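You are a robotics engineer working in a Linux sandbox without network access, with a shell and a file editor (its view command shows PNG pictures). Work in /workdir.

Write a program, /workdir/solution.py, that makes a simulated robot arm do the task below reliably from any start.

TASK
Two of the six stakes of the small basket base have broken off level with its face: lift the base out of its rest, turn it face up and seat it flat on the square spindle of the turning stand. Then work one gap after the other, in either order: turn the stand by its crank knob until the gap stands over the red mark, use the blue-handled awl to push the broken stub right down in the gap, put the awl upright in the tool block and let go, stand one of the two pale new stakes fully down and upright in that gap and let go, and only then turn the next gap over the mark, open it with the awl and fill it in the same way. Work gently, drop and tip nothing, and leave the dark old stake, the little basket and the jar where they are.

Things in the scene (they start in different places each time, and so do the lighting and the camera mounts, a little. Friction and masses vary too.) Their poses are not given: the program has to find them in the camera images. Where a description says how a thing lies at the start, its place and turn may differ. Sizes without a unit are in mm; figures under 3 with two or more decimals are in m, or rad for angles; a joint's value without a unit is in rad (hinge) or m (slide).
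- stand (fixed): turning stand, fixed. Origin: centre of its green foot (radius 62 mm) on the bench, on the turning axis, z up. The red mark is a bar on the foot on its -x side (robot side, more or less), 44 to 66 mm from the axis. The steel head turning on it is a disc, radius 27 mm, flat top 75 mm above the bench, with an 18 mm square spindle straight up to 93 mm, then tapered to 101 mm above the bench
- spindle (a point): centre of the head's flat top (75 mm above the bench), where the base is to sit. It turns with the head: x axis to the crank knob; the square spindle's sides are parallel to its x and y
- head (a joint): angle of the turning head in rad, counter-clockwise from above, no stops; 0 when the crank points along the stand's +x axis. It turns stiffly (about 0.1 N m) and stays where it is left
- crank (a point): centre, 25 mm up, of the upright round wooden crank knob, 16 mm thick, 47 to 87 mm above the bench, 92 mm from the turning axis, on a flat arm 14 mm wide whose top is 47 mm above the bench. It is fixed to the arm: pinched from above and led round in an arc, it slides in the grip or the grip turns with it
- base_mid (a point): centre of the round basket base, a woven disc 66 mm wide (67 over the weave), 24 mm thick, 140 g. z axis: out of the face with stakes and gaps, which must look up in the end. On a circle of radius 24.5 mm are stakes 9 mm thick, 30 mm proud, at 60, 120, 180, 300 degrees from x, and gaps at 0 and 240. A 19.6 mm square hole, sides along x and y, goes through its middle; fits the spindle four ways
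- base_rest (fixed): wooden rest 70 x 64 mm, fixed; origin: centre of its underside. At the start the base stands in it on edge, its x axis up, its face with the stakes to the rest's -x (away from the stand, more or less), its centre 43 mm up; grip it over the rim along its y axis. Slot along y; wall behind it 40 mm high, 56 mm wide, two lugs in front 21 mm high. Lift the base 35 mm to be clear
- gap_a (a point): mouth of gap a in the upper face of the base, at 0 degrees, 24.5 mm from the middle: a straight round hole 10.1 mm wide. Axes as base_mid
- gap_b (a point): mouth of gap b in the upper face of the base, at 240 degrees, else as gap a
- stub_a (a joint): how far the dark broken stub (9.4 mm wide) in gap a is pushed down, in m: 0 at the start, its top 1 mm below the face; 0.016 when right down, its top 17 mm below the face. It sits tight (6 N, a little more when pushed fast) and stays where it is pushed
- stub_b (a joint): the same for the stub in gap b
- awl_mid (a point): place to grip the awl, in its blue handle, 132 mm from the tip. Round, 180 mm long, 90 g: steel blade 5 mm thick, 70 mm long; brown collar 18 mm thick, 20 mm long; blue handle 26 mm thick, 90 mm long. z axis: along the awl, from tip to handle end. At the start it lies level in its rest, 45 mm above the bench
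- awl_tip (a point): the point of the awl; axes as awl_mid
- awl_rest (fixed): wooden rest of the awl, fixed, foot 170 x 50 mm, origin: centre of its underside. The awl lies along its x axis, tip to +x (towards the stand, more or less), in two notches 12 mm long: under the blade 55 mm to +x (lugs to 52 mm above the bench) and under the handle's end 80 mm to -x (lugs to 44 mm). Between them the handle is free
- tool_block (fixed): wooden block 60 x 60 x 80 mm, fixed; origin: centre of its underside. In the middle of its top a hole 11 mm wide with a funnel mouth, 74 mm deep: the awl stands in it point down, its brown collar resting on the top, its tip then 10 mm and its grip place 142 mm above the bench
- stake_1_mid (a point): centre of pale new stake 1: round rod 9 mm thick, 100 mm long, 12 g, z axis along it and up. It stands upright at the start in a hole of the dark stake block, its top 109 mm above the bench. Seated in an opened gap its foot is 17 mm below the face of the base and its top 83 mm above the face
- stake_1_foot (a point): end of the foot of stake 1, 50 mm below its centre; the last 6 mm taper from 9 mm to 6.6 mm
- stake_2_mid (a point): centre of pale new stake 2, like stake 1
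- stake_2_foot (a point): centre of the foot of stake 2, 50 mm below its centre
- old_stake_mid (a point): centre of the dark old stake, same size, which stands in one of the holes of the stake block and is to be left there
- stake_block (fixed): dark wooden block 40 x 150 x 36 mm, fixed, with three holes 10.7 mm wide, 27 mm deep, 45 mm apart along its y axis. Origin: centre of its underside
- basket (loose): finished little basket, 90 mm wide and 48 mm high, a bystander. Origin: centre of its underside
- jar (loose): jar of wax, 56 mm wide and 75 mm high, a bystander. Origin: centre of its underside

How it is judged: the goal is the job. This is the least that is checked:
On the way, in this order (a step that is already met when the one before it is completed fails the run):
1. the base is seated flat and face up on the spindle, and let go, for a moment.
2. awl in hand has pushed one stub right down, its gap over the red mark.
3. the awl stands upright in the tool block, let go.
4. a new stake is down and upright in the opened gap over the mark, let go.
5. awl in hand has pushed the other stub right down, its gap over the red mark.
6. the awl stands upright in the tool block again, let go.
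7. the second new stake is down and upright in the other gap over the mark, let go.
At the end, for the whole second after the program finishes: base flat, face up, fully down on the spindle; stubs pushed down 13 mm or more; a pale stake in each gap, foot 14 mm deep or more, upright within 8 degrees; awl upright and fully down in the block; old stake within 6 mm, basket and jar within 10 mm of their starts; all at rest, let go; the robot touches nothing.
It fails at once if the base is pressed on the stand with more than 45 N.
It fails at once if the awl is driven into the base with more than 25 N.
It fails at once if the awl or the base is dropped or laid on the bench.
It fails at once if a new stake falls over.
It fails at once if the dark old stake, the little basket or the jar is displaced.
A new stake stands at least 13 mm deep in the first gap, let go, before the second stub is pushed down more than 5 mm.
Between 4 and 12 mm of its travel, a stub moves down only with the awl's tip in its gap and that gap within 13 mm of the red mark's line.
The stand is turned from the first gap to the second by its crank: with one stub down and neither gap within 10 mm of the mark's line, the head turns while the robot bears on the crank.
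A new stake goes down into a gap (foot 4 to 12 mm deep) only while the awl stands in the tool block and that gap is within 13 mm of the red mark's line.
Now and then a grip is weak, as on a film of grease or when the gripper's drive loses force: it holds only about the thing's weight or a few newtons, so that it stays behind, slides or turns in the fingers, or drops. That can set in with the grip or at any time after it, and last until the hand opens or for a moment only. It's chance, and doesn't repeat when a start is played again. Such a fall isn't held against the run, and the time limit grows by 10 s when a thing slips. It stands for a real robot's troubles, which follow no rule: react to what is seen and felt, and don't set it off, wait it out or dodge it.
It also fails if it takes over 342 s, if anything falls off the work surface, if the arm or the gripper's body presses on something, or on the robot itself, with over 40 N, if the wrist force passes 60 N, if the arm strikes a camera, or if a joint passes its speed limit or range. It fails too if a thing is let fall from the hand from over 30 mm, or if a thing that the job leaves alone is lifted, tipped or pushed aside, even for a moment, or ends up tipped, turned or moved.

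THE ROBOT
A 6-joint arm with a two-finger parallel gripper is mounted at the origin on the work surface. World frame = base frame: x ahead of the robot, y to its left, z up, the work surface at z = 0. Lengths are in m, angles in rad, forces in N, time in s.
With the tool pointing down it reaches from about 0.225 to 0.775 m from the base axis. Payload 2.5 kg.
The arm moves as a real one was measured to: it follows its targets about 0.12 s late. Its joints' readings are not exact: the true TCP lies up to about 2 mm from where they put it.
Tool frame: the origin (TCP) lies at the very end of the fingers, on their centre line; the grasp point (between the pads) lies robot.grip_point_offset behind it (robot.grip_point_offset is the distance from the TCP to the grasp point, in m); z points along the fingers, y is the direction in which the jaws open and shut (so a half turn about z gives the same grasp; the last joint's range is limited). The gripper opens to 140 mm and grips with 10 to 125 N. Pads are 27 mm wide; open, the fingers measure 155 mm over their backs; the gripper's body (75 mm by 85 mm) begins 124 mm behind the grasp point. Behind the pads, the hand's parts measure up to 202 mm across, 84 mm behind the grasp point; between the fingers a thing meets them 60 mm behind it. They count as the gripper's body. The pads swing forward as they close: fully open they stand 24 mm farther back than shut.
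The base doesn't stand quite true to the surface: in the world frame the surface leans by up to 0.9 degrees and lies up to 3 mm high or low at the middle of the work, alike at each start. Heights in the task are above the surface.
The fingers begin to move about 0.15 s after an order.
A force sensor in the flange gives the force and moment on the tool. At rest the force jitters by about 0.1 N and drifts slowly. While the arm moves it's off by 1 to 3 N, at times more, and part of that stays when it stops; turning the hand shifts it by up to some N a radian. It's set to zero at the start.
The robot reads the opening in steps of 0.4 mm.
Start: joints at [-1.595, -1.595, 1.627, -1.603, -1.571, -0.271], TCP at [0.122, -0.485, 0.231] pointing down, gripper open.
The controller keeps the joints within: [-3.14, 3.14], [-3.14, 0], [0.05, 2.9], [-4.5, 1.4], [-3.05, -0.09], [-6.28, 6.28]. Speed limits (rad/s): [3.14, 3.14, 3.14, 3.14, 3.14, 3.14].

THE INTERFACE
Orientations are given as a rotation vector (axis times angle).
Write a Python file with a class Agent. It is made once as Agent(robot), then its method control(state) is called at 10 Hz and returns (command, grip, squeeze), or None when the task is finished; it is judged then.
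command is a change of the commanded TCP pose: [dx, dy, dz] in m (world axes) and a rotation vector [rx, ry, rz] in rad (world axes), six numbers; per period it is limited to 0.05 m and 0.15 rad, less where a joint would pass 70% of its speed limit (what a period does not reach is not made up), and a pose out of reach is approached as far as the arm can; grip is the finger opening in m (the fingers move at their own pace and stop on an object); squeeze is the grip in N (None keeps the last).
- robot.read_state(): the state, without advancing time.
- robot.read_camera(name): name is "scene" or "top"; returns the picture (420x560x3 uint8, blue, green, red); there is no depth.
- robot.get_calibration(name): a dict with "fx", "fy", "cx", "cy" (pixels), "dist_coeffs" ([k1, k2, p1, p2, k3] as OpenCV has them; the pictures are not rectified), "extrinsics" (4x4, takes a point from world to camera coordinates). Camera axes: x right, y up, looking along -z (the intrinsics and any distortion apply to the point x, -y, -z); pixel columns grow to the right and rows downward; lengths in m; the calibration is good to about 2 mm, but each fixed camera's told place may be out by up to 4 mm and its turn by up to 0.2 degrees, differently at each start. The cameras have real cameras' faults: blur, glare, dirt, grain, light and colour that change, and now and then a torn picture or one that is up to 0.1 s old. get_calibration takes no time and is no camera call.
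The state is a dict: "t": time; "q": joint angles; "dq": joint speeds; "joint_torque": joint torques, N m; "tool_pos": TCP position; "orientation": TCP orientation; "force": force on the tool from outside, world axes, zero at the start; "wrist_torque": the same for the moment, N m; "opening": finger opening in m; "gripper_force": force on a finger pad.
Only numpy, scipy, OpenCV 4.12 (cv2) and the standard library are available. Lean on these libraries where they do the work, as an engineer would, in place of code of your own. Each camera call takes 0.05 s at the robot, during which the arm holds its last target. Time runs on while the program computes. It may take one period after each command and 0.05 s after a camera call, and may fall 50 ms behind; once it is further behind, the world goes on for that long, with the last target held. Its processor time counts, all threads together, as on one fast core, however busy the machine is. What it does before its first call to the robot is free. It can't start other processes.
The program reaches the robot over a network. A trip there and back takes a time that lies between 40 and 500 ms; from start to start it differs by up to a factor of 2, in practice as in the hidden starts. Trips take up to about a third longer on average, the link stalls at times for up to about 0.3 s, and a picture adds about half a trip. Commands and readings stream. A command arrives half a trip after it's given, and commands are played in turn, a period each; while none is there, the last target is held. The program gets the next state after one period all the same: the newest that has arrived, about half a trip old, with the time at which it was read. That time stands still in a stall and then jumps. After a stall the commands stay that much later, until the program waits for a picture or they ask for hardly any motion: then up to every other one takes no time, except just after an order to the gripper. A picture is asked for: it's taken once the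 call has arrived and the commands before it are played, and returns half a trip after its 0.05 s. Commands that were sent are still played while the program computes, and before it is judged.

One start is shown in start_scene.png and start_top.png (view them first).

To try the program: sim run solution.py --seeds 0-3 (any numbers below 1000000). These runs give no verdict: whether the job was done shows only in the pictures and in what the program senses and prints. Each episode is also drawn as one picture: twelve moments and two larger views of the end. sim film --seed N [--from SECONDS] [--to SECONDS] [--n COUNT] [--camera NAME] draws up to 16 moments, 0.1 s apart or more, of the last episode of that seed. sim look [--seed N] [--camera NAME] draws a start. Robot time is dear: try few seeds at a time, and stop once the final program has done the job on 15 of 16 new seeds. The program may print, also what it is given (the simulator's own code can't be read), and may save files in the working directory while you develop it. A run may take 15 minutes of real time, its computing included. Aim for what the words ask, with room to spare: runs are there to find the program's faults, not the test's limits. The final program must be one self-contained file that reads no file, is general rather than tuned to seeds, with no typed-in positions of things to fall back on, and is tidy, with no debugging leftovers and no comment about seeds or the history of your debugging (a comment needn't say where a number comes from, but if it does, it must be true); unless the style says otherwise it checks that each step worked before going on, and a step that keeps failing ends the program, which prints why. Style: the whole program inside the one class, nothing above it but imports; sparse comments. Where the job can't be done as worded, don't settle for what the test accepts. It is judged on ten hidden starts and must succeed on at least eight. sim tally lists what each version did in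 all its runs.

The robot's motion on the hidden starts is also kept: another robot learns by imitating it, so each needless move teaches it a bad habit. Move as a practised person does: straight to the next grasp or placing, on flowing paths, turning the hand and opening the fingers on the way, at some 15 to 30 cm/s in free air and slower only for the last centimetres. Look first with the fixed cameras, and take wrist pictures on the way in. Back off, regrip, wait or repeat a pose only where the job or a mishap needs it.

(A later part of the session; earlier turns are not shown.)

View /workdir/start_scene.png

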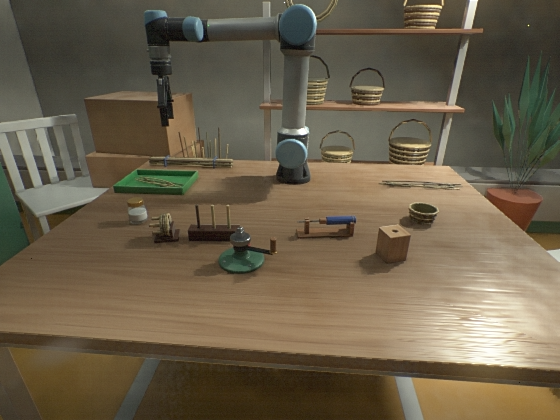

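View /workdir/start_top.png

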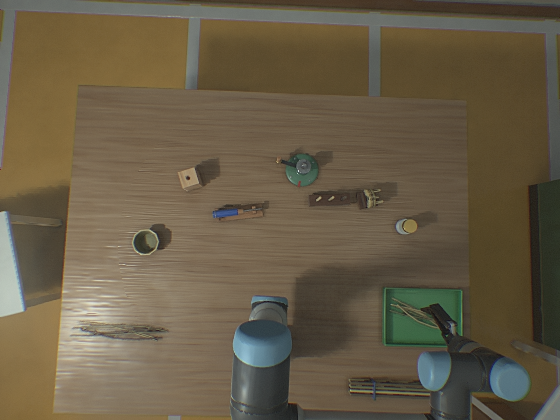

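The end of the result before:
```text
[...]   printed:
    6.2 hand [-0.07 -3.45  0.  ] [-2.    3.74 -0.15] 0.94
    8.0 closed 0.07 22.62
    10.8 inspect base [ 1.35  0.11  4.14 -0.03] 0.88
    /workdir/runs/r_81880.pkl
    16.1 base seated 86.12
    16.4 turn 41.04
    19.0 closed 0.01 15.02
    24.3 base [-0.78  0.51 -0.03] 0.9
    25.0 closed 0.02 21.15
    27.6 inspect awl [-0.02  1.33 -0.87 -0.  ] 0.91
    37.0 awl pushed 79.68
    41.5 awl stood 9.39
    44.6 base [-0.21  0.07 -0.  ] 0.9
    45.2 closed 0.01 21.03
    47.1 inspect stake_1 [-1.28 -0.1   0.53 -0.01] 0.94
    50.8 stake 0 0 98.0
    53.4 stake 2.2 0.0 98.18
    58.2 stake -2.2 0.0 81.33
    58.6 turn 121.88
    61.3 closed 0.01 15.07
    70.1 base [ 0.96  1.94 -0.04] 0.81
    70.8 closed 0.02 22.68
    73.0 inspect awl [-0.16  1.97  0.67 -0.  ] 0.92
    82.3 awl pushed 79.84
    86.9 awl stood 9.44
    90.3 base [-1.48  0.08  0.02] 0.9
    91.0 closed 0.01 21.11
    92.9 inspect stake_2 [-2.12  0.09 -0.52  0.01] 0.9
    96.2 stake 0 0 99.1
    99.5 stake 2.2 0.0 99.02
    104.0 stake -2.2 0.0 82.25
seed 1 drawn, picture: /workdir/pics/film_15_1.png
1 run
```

View /workdir/pics/film_15_1.png

```bash
cd /workdir; cat > dev/lg.py <<'E'
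import pickle,sys,numpy as np
np.set_printoptions(precision=1,suppress=True,linewidth=200)
d=pickle.load(open('runs/r_%s.pkl'%sys.argv[1],'rb'))
for r in sys.argv[2:]:
    a,b,*k=map(float,r.split('-')); print()
    for i,(st,g,f,o,h) in enumerate(d['log']):
        if a<=st['t']<=b and i%int((k+[1])[0])==0: print('%.1f'%st['t'],g[:3],f[:3],'F',st['force'],'T',(st['wrist_torque']*100).round(),'%.1f %.1f'%(st['opening']*1e3,st['gripper_force']))
E
cat > dev/fits.py <<'E'
import pickle,sys,numpy as np,cv2
rows=[]
for r in sys.argv[1:]:
  d=pickle.load(open('runs/r_%s.pkl'%r,'rb')); t=[]
  for i,a,b in d['fits']:
    if i==0: continue
    c=np.zeros((90,130,3),'u1'); a=a[:90,:64];b=b[:90,:64]; g=min(2,130/a.mean()); c[:a.shape[0],:a.shape[1]]=np.clip(a*g,0,255); c[:a.shape[0],65:65+a.shape[1]]=np.clip(b*g,0,255)
    c=cv2.resize(c,None,fx=3,fy=3,interpolation=cv2.INTER_CUBIC); cv2.putText(c,'%s %.1f'%(r,d['log'][i-1][0]['t']),(2,262),0,.5,(0,255,255)); t.append(c)
  while len(t)%5: t.append(0*c)
  rows+=[np.hstack(t[i:i+5]) for i in range(0,len(t),5)]
cv2.imwrite('pics/a.png',np.vstack(rows))
E
python3 dev/fits.py 81880; python3 dev/lg.py 81880 7.3-9 11.5-16.5-2 19-21-3 28.5-37.5-2 40-42 45-46 48.5-58.5-2 61-67-4 74-82.5-3
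```

View /workdir/pics/a.png

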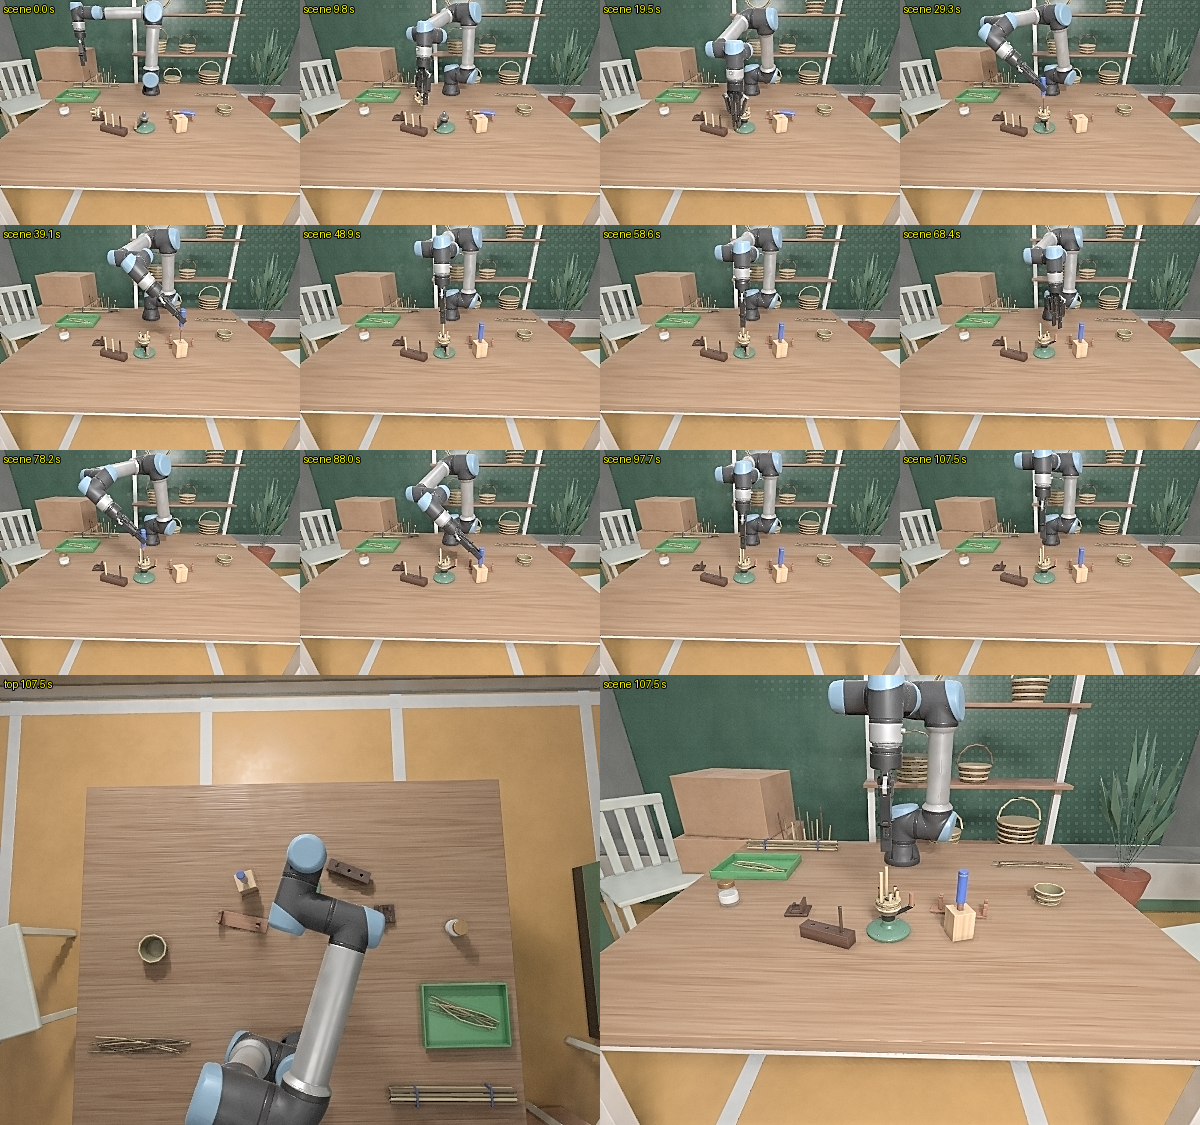

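```text

7.3 [ 466.5 -308.9   46.6] [ 466.7 -328.4   67.4] F [-1.  -1.4 -2.4] T [-139.   -6.   -0.] 88.0 0.0
7.4 [ 466.3 -304.3   42. ] [ 466.8 -321.9   60.2] F [-0.3 -1.2 -3.4] T [-138.   -7.   -0.] 88.0 0.0
7.5 [ 466.3 -302.3   40. ] [ 466.7 -315.6   53.5] F [-0.6 -1.6 -2.5] T [-139.   -6.   -0.] 88.0 0.0
7.6 [ 466.3 -302.3   40. ] [ 466.6 -310.8   48.5] F [-0.5 -1.  -3.6] T [-137.   -5.   -0.] 88.0 0.0
7.7 [ 466.3 -302.3   40. ] [ 466.4 -306.    43.7] F [-0.2 -0.9 -2.6] T [-138.   -6.    0.] 88.0 0.0
7.8 [ 466.3 -302.3   40. ] [ 466.3 -303.6   41.3] F [-0.6 -1.  -2.4] T [-138.   -6.   -0.] 88.0 0.0
7.9 [ 466.3 -302.3   40. ] [ 466.3 -302.5   40.2] F [-0.2 -1.3 -3.2] T [-139.   -6.   -0.] 83.9 0.0
8.0 [ 466.3 -302.3   43.3] [ 466.3 -302.3   40.2] F [-0.2 -1.4 -1.1] T [-106.   -4.    1.] 65.3 22.6
8.1 [ 466.3 -302.3   52.6] [ 466.3 -302.3   40.2] F [-0.3 -1.9 -0.3] T [-96.  -0.   3.] 65.3 22.7
8.2 [ 466.3 -302.3   63.5] [ 466.3 -302.3   40.2] F [ 0.1 -1.5 -2.1] T [-124.   -7.   -1.] 65.3 22.6
8.3 [ 466.3 -302.3   74.5] [ 466.2 -302.3   41.9] F [-0.6 -1.2 -5.1] T [-182.   -8.    0.] 65.3 22.5
8.4 [ 467.4 -299.3   85.8] [ 466.1 -302.3   48. ] F [-0.  -0.9 -5.3] T [-181.   -8.   -0.] 65.3 22.5
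8.5 [ 471.  -289.6   95.5] [ 466.2 -302.3   57.6] F [-0.3 -1.  -5.1] T [-171.   -8.   -1.] 65.3 22.5
8.6 [ 476.1 -275.8  104.8] [ 466.3 -302.2   68.3] F [-0.8 -0.5 -5.5] T [-176.   -5.    1.] 65.3 22.5
8.7 [ 481.8 -260.5  113.1] [ 466.9 -300.5   80.1] F [-1.5 -2.6 -5.8] T [-189.    0.    8.] 65.3 22.5
8.8 [ 487.6 -245.1  120.4] [ 469.1 -294.5   89.3] F [-0.5 -3.2 -4.8] T [-181.   -5.    7.] 65.3 22.5
8.9 [ 493.4 -229.5  126.9] [ 473.4 -283.2   99. ] F [-1.5 -2.7 -5.4] T [-159.  -15.    2.] 65.3 22.5

11.5 [566.2 -23.5 112.3] [567.4 -24.1 115.2] F [-1.2  4.   0.4] T [ 67. 154.   6.] 65.3 22.5
11.7 [566.2 -23.5 110.7] [566.1 -23.5 113.2] F [-0.7  3.9  0. ] T [ 69. 155.   6.] 65.3 22.5
11.9 [566.2 -23.5 109.1] [566.  -23.5 111.7] F [-0.9  3.5  0.3] T [ 68. 154.   5.] 65.3 22.5
12.2 [566.2 -23.5 107.5] [566.1 -23.5 110. ] F [-0.9  3.8  0.2] T [ 68. 153.   6.] 65.3 22.5
12.3 [566.2 -23.5 105.9] [566.  -23.5 108.4] F [-0.9  3.7  0.6] T [ 67. 153.   6.] 65.3 22.5
12.6 [566.2 -23.5 104.3] [566.  -23.4 106.8] F [-1.   4.1  1.2] T [ 66. 152.   6.] 65.3 22.5
12.7 [566.2 -23.5 102.7] [566.  -23.5 105.3] F [-1.5  4.2  1.3] T [ 67. 152.   6.] 65.3 22.5
12.9 [566.1 -23.5 100.1] [566.1 -23.4 103.7] F [-3.9  5.6  3.4] T [ 71. 169.   3.] 65.3 22.8
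13.2 [565.7 -23.3 102.7] [566.2 -23.4 102.7] F [-13.    8.   12.8] T [ 45. 185. -25.] 65.3 23.8
13.3 [565.5 -23.2 101.9] [566.  -23.3 101.9] F [-0.7  4.6  0.2] T [ 76. 162.  11.] 65.3 22.5
13.6 [565.5 -23.2  98.3] [565.5 -23.2 102.4] F [-0.7  4.3  0.8] T [ 66. 152.   6.] 65.3 22.5
13.8 [565.5 -23.2  94.7] [565.4 -23.2 100.6] F [-0.8  4.5  0.4] T [ 67. 154.   6.] 65.3 22.5
13.9 [565.5 -23.2  91.1] [565.4 -23.2  97.4] F [-1.2  4.3 -0.2] T [ 67. 154.   6.] 65.3 22.5
14.2 [565.5 -23.2  88.9] [565.4 -23.2  93.6] F [-0.7  4.2  0.5] T [ 68. 153.   6.] 65.3 22.5
14.4 [565.5 -23.2  88.3] [565.4 -23.2  89.9] F [-1.6  4.1  0.3] T [ 68. 155.   6.] 65.3 22.5
14.6 [565.5 -23.2  87.7] [565.3 -23.2  88.5] F [-1.5  4.3  0.1] T [ 67. 153.   6.] 65.3 22.5
14.8 [565.5 -23.2  87.1] [565.3 -23.2  87.9] F [-1.1  4.6  0.2] T [ 67. 153.   6.] 65.3 22.5
14.9 [565.5 -23.2  86.5] [565.4 -23.2  87.3] F [-1.3  4.4  0.3] T [ 67. 153.   6.] 65.3 22.5
15.1 [565.5 -23.2  85.9] [565.4 -23.2  86.7] F [-1.3  3.9  0.6] T [ 67. 153.   5.] 65.3 22.5
15.3 [565.5 -23.2  85.3] [565.4 -23.2  86.1] F [-1.   4.   0.4] T [ 68. 153.   6.] 65.3 22.5
15.5 [565.5 -23.2  84.7] [565.4 -23.2  85.6] F [-1.1  4.1  0.1] T [ 68. 154.   5.] 65.3 22.5
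15.8 [565.5 -23.2  84.1] [565.5 -23.2  85.2] F [-2.1  4.3  2.7] T [ 42. 117.   1.] 65.3 22.7
15.9 [565.5 -23.2  83.5] [565.7 -23.3  85.1] F [-2.9  4.2  6.1] T [ 6. 69. -4.] 65.3 22.9
16.1 [565.5 -23.2  85. ] [565.8 -23.4  84.9] F [-7.9  5.9 12. ] T [-21.  73. -23.] 65.3 23.5
16.4 [565.5 -23.2  85. ] [565.8 -23.3  85.1] F [-1.2  3.5  2.6] T [ 45. 105.   7.] 66.0 4.1

19.2 [654.4 -52.7  80. ] [650.3 -62.9  80.1] F [0.5 2.  2.7] T [-3. 50.  6.] 14.9 15.1
19.6 [657.1 -42.4  80. ] [653.7 -54.6  80.1] F [0.2 3.  1.8] T [ 7. 48.  4.] 14.9 15.1
19.9 [658.6 -32.   80. ] [656.7 -44.3  80.1] F [1.  3.1 1.1] T [10. 19. -1.] 14.9 15.1
20.2 [658.9 -21.4  80. ] [658.5 -33.6  80.2] F [1.7 4.8 1.5] T [ 18. -14.  -5.] 14.9 15.0
20.5 [658.  -10.9  80. ] [659.1 -23.   80.1] F [ 3.6  4.7 -0.4] T [ 32. -56.  -9.] 14.9 15.0
20.8 [655.9  -0.6  80. ] [658.6 -12.6  80.1] F [ 4.   5.9 -0.7] T [  55. -106.  -13.] 14.9 14.9

28.7 [541.  -28.7 237. ] [541.2 -28.8 250.8] F [-3.4  3.9  0.1] T [-167.   -2.    8.] 25.0 20.1
28.9 [541.  -28.7 230.4] [541.  -28.7 243.3] F [-3.2  3.5  1. ] T [-163.   -2.    7.] 25.0 20.1
29.1 [541.  -28.7 230.4] [541.  -28.7 235.2] F [-3.   3.5  0.8] T [-165.   -3.    6.] 25.0 20.1
29.3 [541.  -28.7 230.1] [541.  -28.7 230.7] F [-3.4  3.6  0.7] T [-165.   -3.    6.] 25.0 20.1
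29.5 [541.  -28.7 229.6] [541.  -28.7 230.3] F [-3.5  3.5  0.9] T [-163.   -2.    6.] 25.0 20.1
29.7 [541.  -28.7 229.1] [541.  -28.7 230. ] F [-3.3  3.4  0.8] T [-163.   -4.    6.] 25.0 20.1
29.9 [541.  -28.7 228.6] [541.  -28.7 229.5] F [-3.5  3.5  0.7] T [-163.   -4.    6.] 25.0 20.1
30.1 [541.  -28.7 228.1] [541.  -28.7 229. ] F [-3.4  3.2  1.1] T [-163.   -3.    6.] 25.0 20.1
30.3 [541.  -28.7 227.6] [541.  -28.7 228.4] F [-3.5  3.4  0.7] T [-163.   -3.    7.] 25.0 20.1
30.5 [541.  -28.7 227.1] [541.  -28.7 228. ] F [-3.   3.9  0.7] T [-163.   -3.    6.] 25.0 20.1
30.7 [541.  -28.7 226.6] [541.  -28.7 227.5] F [-3.1  4.2  0.7] T [-164.   -3.    7.] 25.0 20.1
30.9 [541.  -28.7 226.1] [541.  -28.6 227. ] F [-3.1  3.9  0.8] T [-164.   -3.    6.] 25.0 20.1
31.1 [541.  -28.7 225.6] [541.  -28.7 226.5] F [-3.1  3.8  1.1] T [-152.   -2.    7.] 25.0 20.1
31.3 [541.  -28.7 225.1] [541.  -28.6 226.1] F [-3.5  3.   3.8] T [-101.    8.   13.] 25.0 20.3
31.5 [541.  -28.7 224.6] [541.1 -28.6 225.8] F [-3.9  3.2  6.4] T [-46.  16.  19.] 25.0 20.4
31.7 [541.  -28.7 223.6] [541.1 -28.6 225.4] F [-4.1  2.9  6.6] T [-36.  19.  21.] 25.0 20.5
31.9 [541.  -28.7 222. ] [541.1 -28.6 224.8] F [-4.6  3.2  6.9] T [-35.  19.  22.] 25.0 20.5
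32.1 [541.  -28.7 220.4] [541.1 -28.6 223.5] F [-4.1  3.1  6.4] T [-35.  18.  21.] 25.0 20.5
32.3 [541.  -28.7 218.8] [541.1 -28.6 222. ] F [-4.1  2.7  7. ] T [-35.  19.  21.] 25.0 20.5
32.5 [541.  -28.7 217.2] [541.1 -28.6 220.4] F [-4.2  3.2  7.2] T [-35.  19.  22.] 25.0 20.5
32.7 [541.  -28.7 215.6] [541.1 -28.6 218.8] F [-4.3  3.   6.9] T [-34.  20.  21.] 25.0 20.5
32.9 [541.  -28.7 214. ] [541.1 -28.6 217.3] F [-4.2  2.8  7.1] T [-35.  20.  21.] 25.0 20.5
33.1 [541.  -28.7 213.7] [541.1 -28.6 215.5] F [-4.5  2.8  7.1] T [-35.  20.  22.] 25.0 20.5
33.3 [541.  -28.7 213.4] [541.1 -28.6 214.3] F [-4.3  2.9  6.9] T [-36.  19.  22.] 25.0 20.5
33.5 [541.  -28.7 213.1] [541.1 -28.6 214. ] F [-4.3  2.7  6.8] T [-35.  21.  22.] 25.0 20.5
33.7 [541.  -28.7 212.8] [541.1 -28.6 213.7] F [-4.3  3.   6.8] T [-35.  20.  23.] 25.0 20.5
33.9 [541.  -28.7 212.5] [541.1 -28.6 213.4] F [-4.4  2.9  6.9] T [-36.  20.  22.] 25.0 20.5
34.1 [541.  -28.7 212.2] [541.1 -28.6 213.1] F [-4.2  2.6  6.9] T [-36.  20.  22.] 25.0 20.5
34.3 [541.  -28.7 211.9] [541.1 -28.6 212.8] F [-4.2  2.9  6.8] T [-36.  21.  22.] 25.0 20.5
34.5 [541.  -28.7 211.6] [541.1 -28.6 212.5] F [-4.2  2.8  6.9] T [-35.  20.  23.] 25.0 20.5
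34.7 [541.  -28.7 211.3] [541.1 -28.6 212.2] F [-4.4  2.7  7.2] T [-36.  20.  22.] 25.0 20.5
34.9 [541.  -28.7 211. ] [541.1 -28.6 211.9] F [-4.2  2.9  7. ] T [-36.  20.  22.] 25.0 20.5
35.1 [541.  -28.7 210.7] [541.1 -28.6 211.6] F [-4.1  2.8  6.9] T [-36.  20.  22.] 25.0 20.5
35.3 [541.  -28.7 210.4] [541.1 -28.6 211.3] F [-4.2  2.9  7.1] T [-35.  20.  22.] 25.0 20.5
35.5 [541.  -28.7 210.1] [541.1 -28.6 211. ] F [-4.2  2.9  7.1] T [-35.  20.  22.] 25.0 20.5
35.7 [541.  -28.7 209.8] [541.1 -28.6 210.7] F [-4.2  3.1  7.2] T [-36.  20.  22.] 25.0 20.5
35.9 [541.  -28.7 209.5] [541.1 -28.6 210.4] F [-4.1  3.2  7. ] T [-35.  20.  23.] 25.0 20.5
36.1 [541.  -28.7 209.2] [541.1 -28.6 210.1] F [-4.2  3.   7.3] T [-35.  20.  22.] 25.0 20.5
36.3 [541.  -28.7 208.9] [541.1 -28.6 209.8] F [-4.5  3.1  7.1] T [-35.  20.  23.] 25.0 20.5
36.5 [541.  -28.7 208.6] [541.1 -28.6 209.5] F [-4.6  3.   8. ] T [-12.  24.  25.] 25.0 20.5
36.7 [541.  -28.7 208.4] [541.1 -28.6 209.3] F [-4.5  2.7  9.5] T [20. 29. 29.] 25.0 20.6
36.9 [541.  -28.7 208.4] [541.2 -28.5 209.1] F [-4.7  2.6 11.2] T [52. 36. 33.] 25.0 20.7
37.1 [541.  -28.7 220.9] [541.2 -28.5 209. ] F [-4.9  2.3 11.7] T [64. 38. 33.] 25.0 20.7
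37.3 [541.  -28.7 242. ] [540.9 -28.7 210.6] F [-3.4  3.5  0.3] T [-174.   -3.    6.] 25.0 20.1
37.5 [541.1 -28.3 263.4] [541.  -28.7 225.8] F [-3.1  3.2  0.5] T [-166.   -3.    6.] 25.0 20.1

40.1 [579.3 168.4 142.9] [579.3 168.4 163.3] F [-3.9  2.9  0.6] T [-164.   -3.    7.] 25.0 20.1
40.2 [579.3 168.4 142.4] [579.3 168.4 156.7] F [-3.5  3.9  1.1] T [-162.   -3.    6.] 25.0 20.1
40.3 [579.3 168.4 142. ] [579.3 168.4 149.8] F [-3.   3.3  0. ] T [-168.   -3.    6.] 25.0 20.1
40.4 [579.3 168.4 141.6] [579.2 168.4 145. ] F [-3.2  3.6  1.2] T [-167.   -4.    6.] 25.0 20.1
40.5 [579.3 168.4 141.2] [579.2 168.4 142.9] F [-3.4  3.4  0.9] T [-164.   -4.    7.] 25.0 20.1
40.6 [579.3 168.4 140.8] [579.2 168.4 142.3] F [-3.1  3.2  1. ] T [-163.   -3.    7.] 25.0 20.1
40.7 [579.3 168.4 140.4] [579.2 168.4 141.8] F [-3.2  3.4  1.2] T [-163.   -3.    6.] 25.0 20.1
40.8 [579.3 168.4 140. ] [579.3 168.4 141.4] F [-3.   3.9  1. ] T [-163.   -3.    6.] 25.0 20.1
40.9 [579.3 168.4 139.6] [579.2 168.4 141. ] F [-3.1  3.8  1.1] T [-162.   -3.    6.] 25.0 20.1
41.0 [579.3 168.4 139.2] [579.3 168.4 140.5] F [-2.8  3.4  1.2] T [-163.   -3.    6.] 25.0 20.1
41.1 [579.3 168.4 138.8] [579.2 168.4 140.1] F [-3.1  3.6  1.2] T [-163.   -3.    5.] 25.0 20.1
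41.2 [579.3 168.4 138.4] [579.3 168.4 139.7] F [-2.7  3.4  1. ] T [-163.   -3.    5.] 25.0 20.1
41.3 [579.3 168.4 138. ] [579.3 168.4 139.3] F [-2.8  3.7  1.4] T [-163.   -3.    6.] 25.0 20.1
41.4 [579.3 168.4 137.6] [579.2 168.4 139. ] F [-3.1  3.5  1.4] T [-162.   -3.    6.] 25.0 20.1
41.5 [579.3 168.4 138.8] [579.3 168.4 138.8] F [-4.3  3.   5.5] T [-88.  17.  25.] 25.0 20.3
41.6 [579.3 168.4 138.8] [579.5 168.5 138.7] F [-5.1  2.8  9.5] T [-3. 43. 45.] 25.0 20.6
41.7 [579.3 168.4 138.8] [579.6 168.6 138.6] F [-6.2  2.4 12.8] T [70. 65. 65.] 25.0 20.8
41.8 [579.3 168.4 138.8] [579.5 168.5 138.8] F [-3.7  3.7  5.3] T [-69.   3.  12.] 25.0 20.4
41.9 [579.3 166.2 141. ] [579.3 168.4 138.7] F [-3.3  3.1  2.4] T [-138.   -3.    7.] 46.6 0.0
42.0 [579.3 160.  147.2] [579.3 168.4 138.8] F [-3.4  3.3  2.4] T [-137.   -3.    7.] 48.1 0.0

45.2 [ 615.5 -183.6  101. ] [ 615.3 -183.5   98.1] F [-4.6  7.1  3.4] T [ 45. 104.  11.] 6.7 21.0
45.3 [ 615.5 -183.6  109.9] [ 615.3 -183.5   98.1] F [-4.7  7.1  3.4] T [ 44. 104.  11.] 6.7 21.0
45.4 [ 615.5 -183.6  120.5] [ 615.2 -183.4   98.2] F [-4.4  7.1 -0.3] T [37. 87. 11.] 6.7 20.6
45.5 [ 615.5 -183.6  131.2] [ 615.1 -183.4   99.8] F [-4.   7.  -1.3] T [27. 67. 11.] 6.7 20.5
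45.6 [ 614.  -180.3  144.3] [ 615.2 -183.4  107.5] F [-3.   6.8 -1.5] T [25. 63. 10.] 6.7 20.4
45.8 [ 609.6 -171.   160.6] [ 615.3 -183.5  117.7] F [-3.4  6.2 -0.4] T [26. 63. 10.] 6.7 20.4
45.8 [ 602.7 -156.7  179.3] [ 615.3 -183.4  125.3] F [-2.5  6.2 -0.8] T [ 8. 31. 10.] 6.7 20.4
45.9 [ 594.9 -140.2  197.5] [ 614.4 -181.3  138.3] F [-1.6  6.1 -0.5] T [-11.  -4.  10.] 6.7 20.3

48.7 [542.3 -27.9 189.6] [542.2 -27.9 190.5] F [-3.2  6.3  0.4] T [1. 2. 8.] 6.7 20.3
48.9 [542.3 -27.9 189. ] [542.3 -27.9 190.1] F [-3.1  6.2  0.9] T [1. 1. 8.] 6.7 20.3
49.1 [542.3 -27.9 188.4] [542.2 -27.9 189.5] F [-3.2  5.8  1.1] T [1. 1. 8.] 6.7 20.3
49.3 [542.3 -27.9 187.8] [542.3 -27.9 188.9] F [-3.1  5.9  0.8] T [1. 2. 8.] 6.7 20.2
49.5 [542.3 -27.9 187.2] [542.2 -27.9 188.3] F [-3.   5.9  0.4] T [0. 2. 8.] 6.7 20.3
49.7 [542.3 -27.9 186.6] [542.3 -27.9 187.8] F [-3.6  5.8  2.6] T [ 2. 17.  9.] 6.7 20.3
49.9 [542.3 -27.9 187.2] [542.4 -28.  187.5] F [-4.2  5.5  6.7] T [ 6. 44.  9.] 6.7 20.8
50.1 [542.3 -27.9 187.2] [542.4 -28.  187.5] F [-3.9  5.7  6.3] T [ 6. 36. 10.] 6.7 20.8
50.3 [542.3 -27.9 187.2] [542.4 -28.  187.6] F [-4.2  5.5  5.6] T [ 5. 30.  9.] 6.7 20.7
50.5 [542.3 -27.9 187.2] [542.4 -28.  187.5] F [-3.9  5.7  5.9] T [ 5. 29.  8.] 6.7 20.7
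50.7 [542.3 -27.9 187.2] [542.4 -28.  187.5] F [-4.1  5.7  5.9] T [ 5. 30.  9.] 6.7 20.7
50.9 [543.8 -27.9 189.6] [542.4 -28.  187.6] F [-4.   5.7  5.9] T [ 5. 30.  9.] 6.7 20.7
51.1 [544.5 -27.9 190.2] [542.7 -27.9 188.1] F [-3.2  6.1  0.5] T [0. 3. 8.] 6.7 20.3
51.3 [544.5 -27.9 189.6] [544.1 -27.9 190. ] F [-3.2  6.5  0. ] T [0. 2. 8.] 6.7 20.3
51.5 [544.5 -27.9 189. ] [544.4 -27.9 190. ] F [-3.5  6.2  0.2] T [-0.  2.  9.] 6.7 20.3
51.7 [544.5 -27.9 188.4] [544.5 -27.9 189.5] F [-3.7  6.2  0. ] T [-1.  3.  9.] 6.7 20.3
51.9 [544.5 -27.9 187.8] [544.5 -27.9 188.9] F [-3.5  6.3  0.3] T [-0.  3.  8.] 6.7 20.3
52.1 [544.5 -27.9 187.2] [544.4 -27.9 188.3] F [-3.7  5.9  0.3] T [0. 2. 9.] 6.7 20.3
52.3 [544.5 -27.9 186.6] [544.5 -27.9 187.9] F [-4.3  6.   3.5] T [ 3. 31. 10.] 6.7 20.5
52.5 [544.5 -27.9 187.3] [544.6 -28.  187.6] F [-4.9  6.1  8.2] T [ 9. 58. 10.] 6.7 21.0
52.7 [544.5 -27.9 187.3] [544.7 -28.  187.6] F [-4.8  5.9  7.6] T [ 9. 44. 10.] 6.7 21.0
52.9 [544.5 -27.9 187.3] [544.7 -28.  187.7] F [-4.3  6.2  6.2] T [ 7. 36.  9.] 6.7 20.8
53.1 [544.5 -27.9 187.3] [544.6 -28.  187.7] F [-4.3  6.3  6.2] T [ 6. 35. 10.] 6.7 20.8
53.3 [544.5 -27.9 187.3] [544.7 -28.  187.7] F [-4.4  6.2  6.4] T [ 7. 35. 10.] 6.7 20.8
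53.5 [541.4 -27.9 189.7] [544.7 -28.  187.7] F [-4.3  6.1  6. ] T [ 7. 35.  9.] 6.7 20.8
53.7 [540.1 -27.9 190.2] [543.7 -28.  188.1] F [-3.3  6.3  0.3] T [0. 2. 9.] 6.7 20.3
53.9 [540.1 -27.9 189.6] [540.8 -27.9 190.1] F [-3.6  5.6  0.3] T [0. 4. 8.] 6.7 20.3
54.1 [540.1 -27.9 189. ] [540.1 -27.9 190.2] F [-3.2  6.   0.1] T [0. 2. 8.] 6.7 20.3
54.3 [540.1 -27.9 188.4] [540.  -27.9 189.5] F [-3.4  6.   0.3] T [-0.  2.  8.] 6.7 20.3
54.5 [540.1 -27.9 187.8] [540.  -27.9 188.9] F [-3.6  6.4  0.2] T [-0.  2.  9.] 6.7 20.3
54.7 [540.1 -27.9 187.2] [540.  -27.9 188.3] F [-3.   6.  -0.3] T [-0.  2.  8.] 6.7 20.3
54.9 [540.1 -27.9 186.6] [540.  -27.9 187.7] F [-3.1  6.1  0. ] T [-0.  2.  8.] 6.7 20.3
55.1 [540.1 -27.9 186. ] [540.1 -27.9 187.1] F [-3.3  6.4 -0. ] T [0. 2. 9.] 6.7 20.3
55.3 [540.1 -27.9 185.5] [540.1 -27.9 186.5] F [-3.1  6.7 -0. ] T [-0.  2.  9.] 6.7 20.3
55.5 [540.1 -27.9 183.5] [540.  -27.9 185.9] F [-3.3  6.6 -0. ] T [-0.  2.  8.] 6.7 20.3
55.7 [540.1 -27.9 181.5] [540.1 -27.9 185. ] F [-3.1  6.5  0.4] T [1. 2. 9.] 6.7 20.3
55.9 [540.1 -27.9 179.5] [540.1 -27.9 183.1] F [-3.6  6.4  0.2] T [0. 2. 9.] 6.7 20.3
56.1 [540.1 -27.9 177.5] [540.1 -27.9 181.1] F [-3.1  6.5  0.6] T [1. 1. 9.] 6.7 20.3
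56.3 [540.1 -27.9 175.5] [540.  -27.9 179.2] F [-3.2  6.3  0.3] T [0. 2. 8.] 6.7 20.3
56.5 [540.1 -27.9 174. ] [540.1 -27.9 177.2] F [-3.1  6.   0.3] T [-0.  2.  8.] 6.7 20.3
56.7 [540.1 -27.9 173.5] [540.  -27.9 175.2] F [-3.3  5.9 -0. ] T [-0.  2.  8.] 6.7 20.3
56.9 [540.1 -27.9 173. ] [540.  -27.9 174. ] F [-3.4  6.2  0.7] T [1. 2. 9.] 6.7 20.3
57.1 [540.1 -27.9 172.5] [540.1 -27.9 173.4] F [-3.5  6.3  0.3] T [0. 2. 9.] 6.7 20.3
57.3 [540.1 -27.9 172. ] [540.  -27.9 172.9] F [-3.4  6.6  0. ] T [0. 2. 9.] 6.7 20.3
57.5 [540.1 -27.9 171.5] [540.1 -27.9 172.5] F [-3.5  6.6  0.6] T [0. 2. 8.] 6.7 20.3
57.7 [540.1 -27.9 171. ] [540.  -27.9 172. ] F [-3.   6.7  0.7] T [1. 2. 8.] 6.7 20.3
57.9 [540.1 -27.9 170.5] [540.  -27.9 171.5] F [-3.   6.8  0.9] T [2. 2. 8.] 6.7 20.3
58.1 [540.1 -27.9 170. ] [540.1 -27.9 170.9] F [-3.7  6.6  2.3] T [ 3. 12.  9.] 6.7 20.3
58.3 [540.1 -27.9 170.9] [540.2 -28.  170.8] F [-4.4  7.1  6.3] T [ 8. 40. 10.] 6.7 20.7
58.5 [540.1 -27.9 170.9] [540.2 -27.9 170.9] F [-4.2  6.8  3.7] T [ 7. 22.  9.] 6.7 20.6

61.3 [655.2   2.   80. ] [655.6   0.7  80.1] F [-1.3  4.8  3.2] T [ 5. 61.  8.] 14.9 15.1
61.7 [650.3  14.9  80. ] [654.8   3.3  80.1] F [1.1 4.4 1.2] T [-3. -9.  4.] 14.9 15.0
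62.1 [643.4  27.2  80. ] [649.9  16.5  80.1] F [ 3.7  6.3 -0.1] T [  57. -116.    1.] 14.9 14.9
62.5 [634.7  38.2  80. ] [643.2  28.8  80.2] F [ 6.3 10.1 -2. ] T [ 143. -202.   -3.] 14.9 14.8
62.9 [624.5  47.8  80. ] [634.3  40.4  80.1] F [ 7.3 14.  -3.3] T [ 253. -258.   -5.] 14.9 14.6
63.3 [612.9  55.7  80. ] [624.   50.4  80.1] F [ 8.8 17.6 -3.1] T [ 379. -288.   -8.] 14.9 14.6
63.7 [600.2  61.8  80. ] [612.2  58.7  80.1] F [ 7.3 21.6 -2.4] T [ 505. -288.   -5.] 14.9 14.6
64.1 [586.7  65.8  80. ] [599.4  65.1  80.1] F [ 6.5 25.8 -1.5] T [ 640. -259.   -4.] 14.9 14.7
64.5 [572.8  67.8  80. ] [586.3  69.3  80.1] F [ 3.6 29.5 -0.5] T [ 771. -198.   -0.] 14.9 14.8
64.9 [558.8  67.6  80. ] [571.5  71.7  80.1] F [ 0.7 33.5  2.7] T [895. -94.   4.] 14.9 15.0
65.3 [544.9  65.3  80. ] [557.4  71.8  80.1] F [-4.2 37.   5.7] T [1019.   38.    9.] 14.9 15.3
65.7 [531.6  60.9  80. ] [542.9  69.5  80. ] F [-8.6 36.4  6.8] T [980. 177.  14.] 14.9 15.4
66.1 [519.1  54.5  80. ] [529.5  64.4  79.8] F [-14.5  33.9  10.3] T [953. 329.  15.] 14.9 15.8
66.5 [507.7  46.3  80. ] [516.6  57.5  79.6] F [-18.8  31.2  11.6] T [888. 472.  16.] 14.9 16.0
66.9 [499.2  38.3  80. ] [504.5  48.4  79.4] F [-23.3  27.9  13.2] T [796. 610.  16.] 14.9 16.2

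74.1 [542.1 -29.1 231.6] [542.1 -29.1 247.2] F [-3.2  3.5  0.8] T [-165.   -3.    6.] 25.0 22.5
74.5 [542.1 -29.1 231.6] [542.  -29.1 235.1] F [-3.8  3.1  0.6] T [-166.   -3.    6.] 25.0 22.5
74.8 [542.1 -29.1 231.1] [542.1 -29.1 231.6] F [-3.7  3.   1.1] T [-164.   -4.    7.] 25.0 22.5
75.1 [542.1 -29.1 230.3] [542.1 -29.1 231.3] F [-3.4  3.1  1.2] T [-164.   -3.    6.] 25.0 22.5
75.4 [542.1 -29.1 229.6] [542.1 -29.1 230.6] F [-3.1  3.2  0.6] T [-164.   -3.    6.] 25.0 22.5
75.7 [542.1 -29.1 228.8] [542.1 -29.1 229.8] F [-3.1  3.5  1.2] T [-164.   -3.    6.] 25.0 22.5
76.0 [542.1 -29.1 228.1] [542.1 -29.1 229. ] F [-3.   3.7  1.3] T [-163.   -3.    6.] 25.0 22.5
76.3 [542.1 -29.1 227.3] [542.  -29.1 228.3] F [-3.9  3.3  1. ] T [-167.    1.    9.] 25.0 22.5
76.5 [542.1 -29.1 226.6] [542.1 -29.1 227.6] F [-3.6  2.7  2.4] T [-139.    8.   13.] 25.0 22.6
76.9 [542.1 -29.1 225.8] [542.1 -29.1 227.1] F [-3.7  2.5  6.6] T [-54.  24.  23.] 25.0 22.9
77.2 [542.1 -29.1 224. ] [542.1 -29.1 226.4] F [-4.2  2.5  7.7] T [-36.  30.  27.] 25.0 22.9
77.5 [542.1 -29.1 221.6] [542.1 -29.1 225.3] F [-4.5  2.6  7.7] T [-31.  37.  33.] 25.0 23.0
77.8 [542.1 -29.1 219.2] [542.1 -29.1 223. ] F [-4.9  1.3  7.5] T [-38.  53.  44.] 25.0 23.0
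78.1 [542.1 -29.1 216.8] [542.1 -29.1 220.5] F [-4.7  2.   7.2] T [-50.  43.  37.] 25.0 23.0
78.4 [542.1 -29.1 215.1] [542.1 -29.1 218. ] F [-5.   2.   7.7] T [-49.  45.  39.] 25.0 23.0
78.7 [542.1 -29.1 214.6] [542.1 -29.1 215.7] F [-4.3  2.1  7.5] T [-56.  42.  36.] 25.0 23.0
79.0 [542.1 -29.1 214.2] [542.1 -29.2 215.1] F [-4.7  2.2  7.6] T [-55.  44.  38.] 25.0 23.0
79.3 [542.1 -29.1 213.7] [542.1 -29.2 214.7] F [-4.   2.1  7.2] T [-54.  44.  38.] 25.0 23.0
79.5 [542.1 -29.1 213.3] [542.1 -29.2 214.2] F [-4.4  2.3  7.5] T [-54.  45.  38.] 25.0 23.0
79.9 [542.1 -29.1 212.8] [542.1 -29.2 213.8] F [-4.4  2.1  7.5] T [-54.  45.  39.] 25.0 23.0
80.2 [542.1 -29.1 212.4] [542.1 -29.2 213.3] F [-4.4  2.3  7.4] T [-54.  46.  40.] 25.0 23.0
80.5 [542.1 -29.1 211.9] [542.  -29.2 212.9] F [-4.6  2.3  7.5] T [-54.  47.  40.] 25.0 23.0
80.7 [542.1 -29.1 211.5] [542.  -29.2 212.5] F [-4.7  2.1  7.4] T [-55.  48.  40.] 25.0 23.0
81.1 [542.1 -29.1 211. ] [542.  -29.2 212. ] F [-4.7  2.4  7.3] T [-55.  47.  41.] 25.0 23.0
81.4 [542.1 -29.1 210.6] [542.  -29.2 211.5] F [-4.6  1.9  7.4] T [-54.  48.  42.] 25.0 23.0
81.7 [542.1 -29.1 210.1] [542.  -29.2 211.1] F [-4.9  2.3  7.5] T [-55.  48.  42.] 25.0 23.0
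82.0 [542.1 -29.1 209.7] [542.  -29.1 210.7] F [-5.1  2.1  9.7] T [-9. 60. 50.] 25.0 23.1
82.3 [542.  -29.2 213.4] [542.1 -29.1 210.4] F [-5.5  1.8 12.1] T [41. 70. 56.] 25.0 23.3
```

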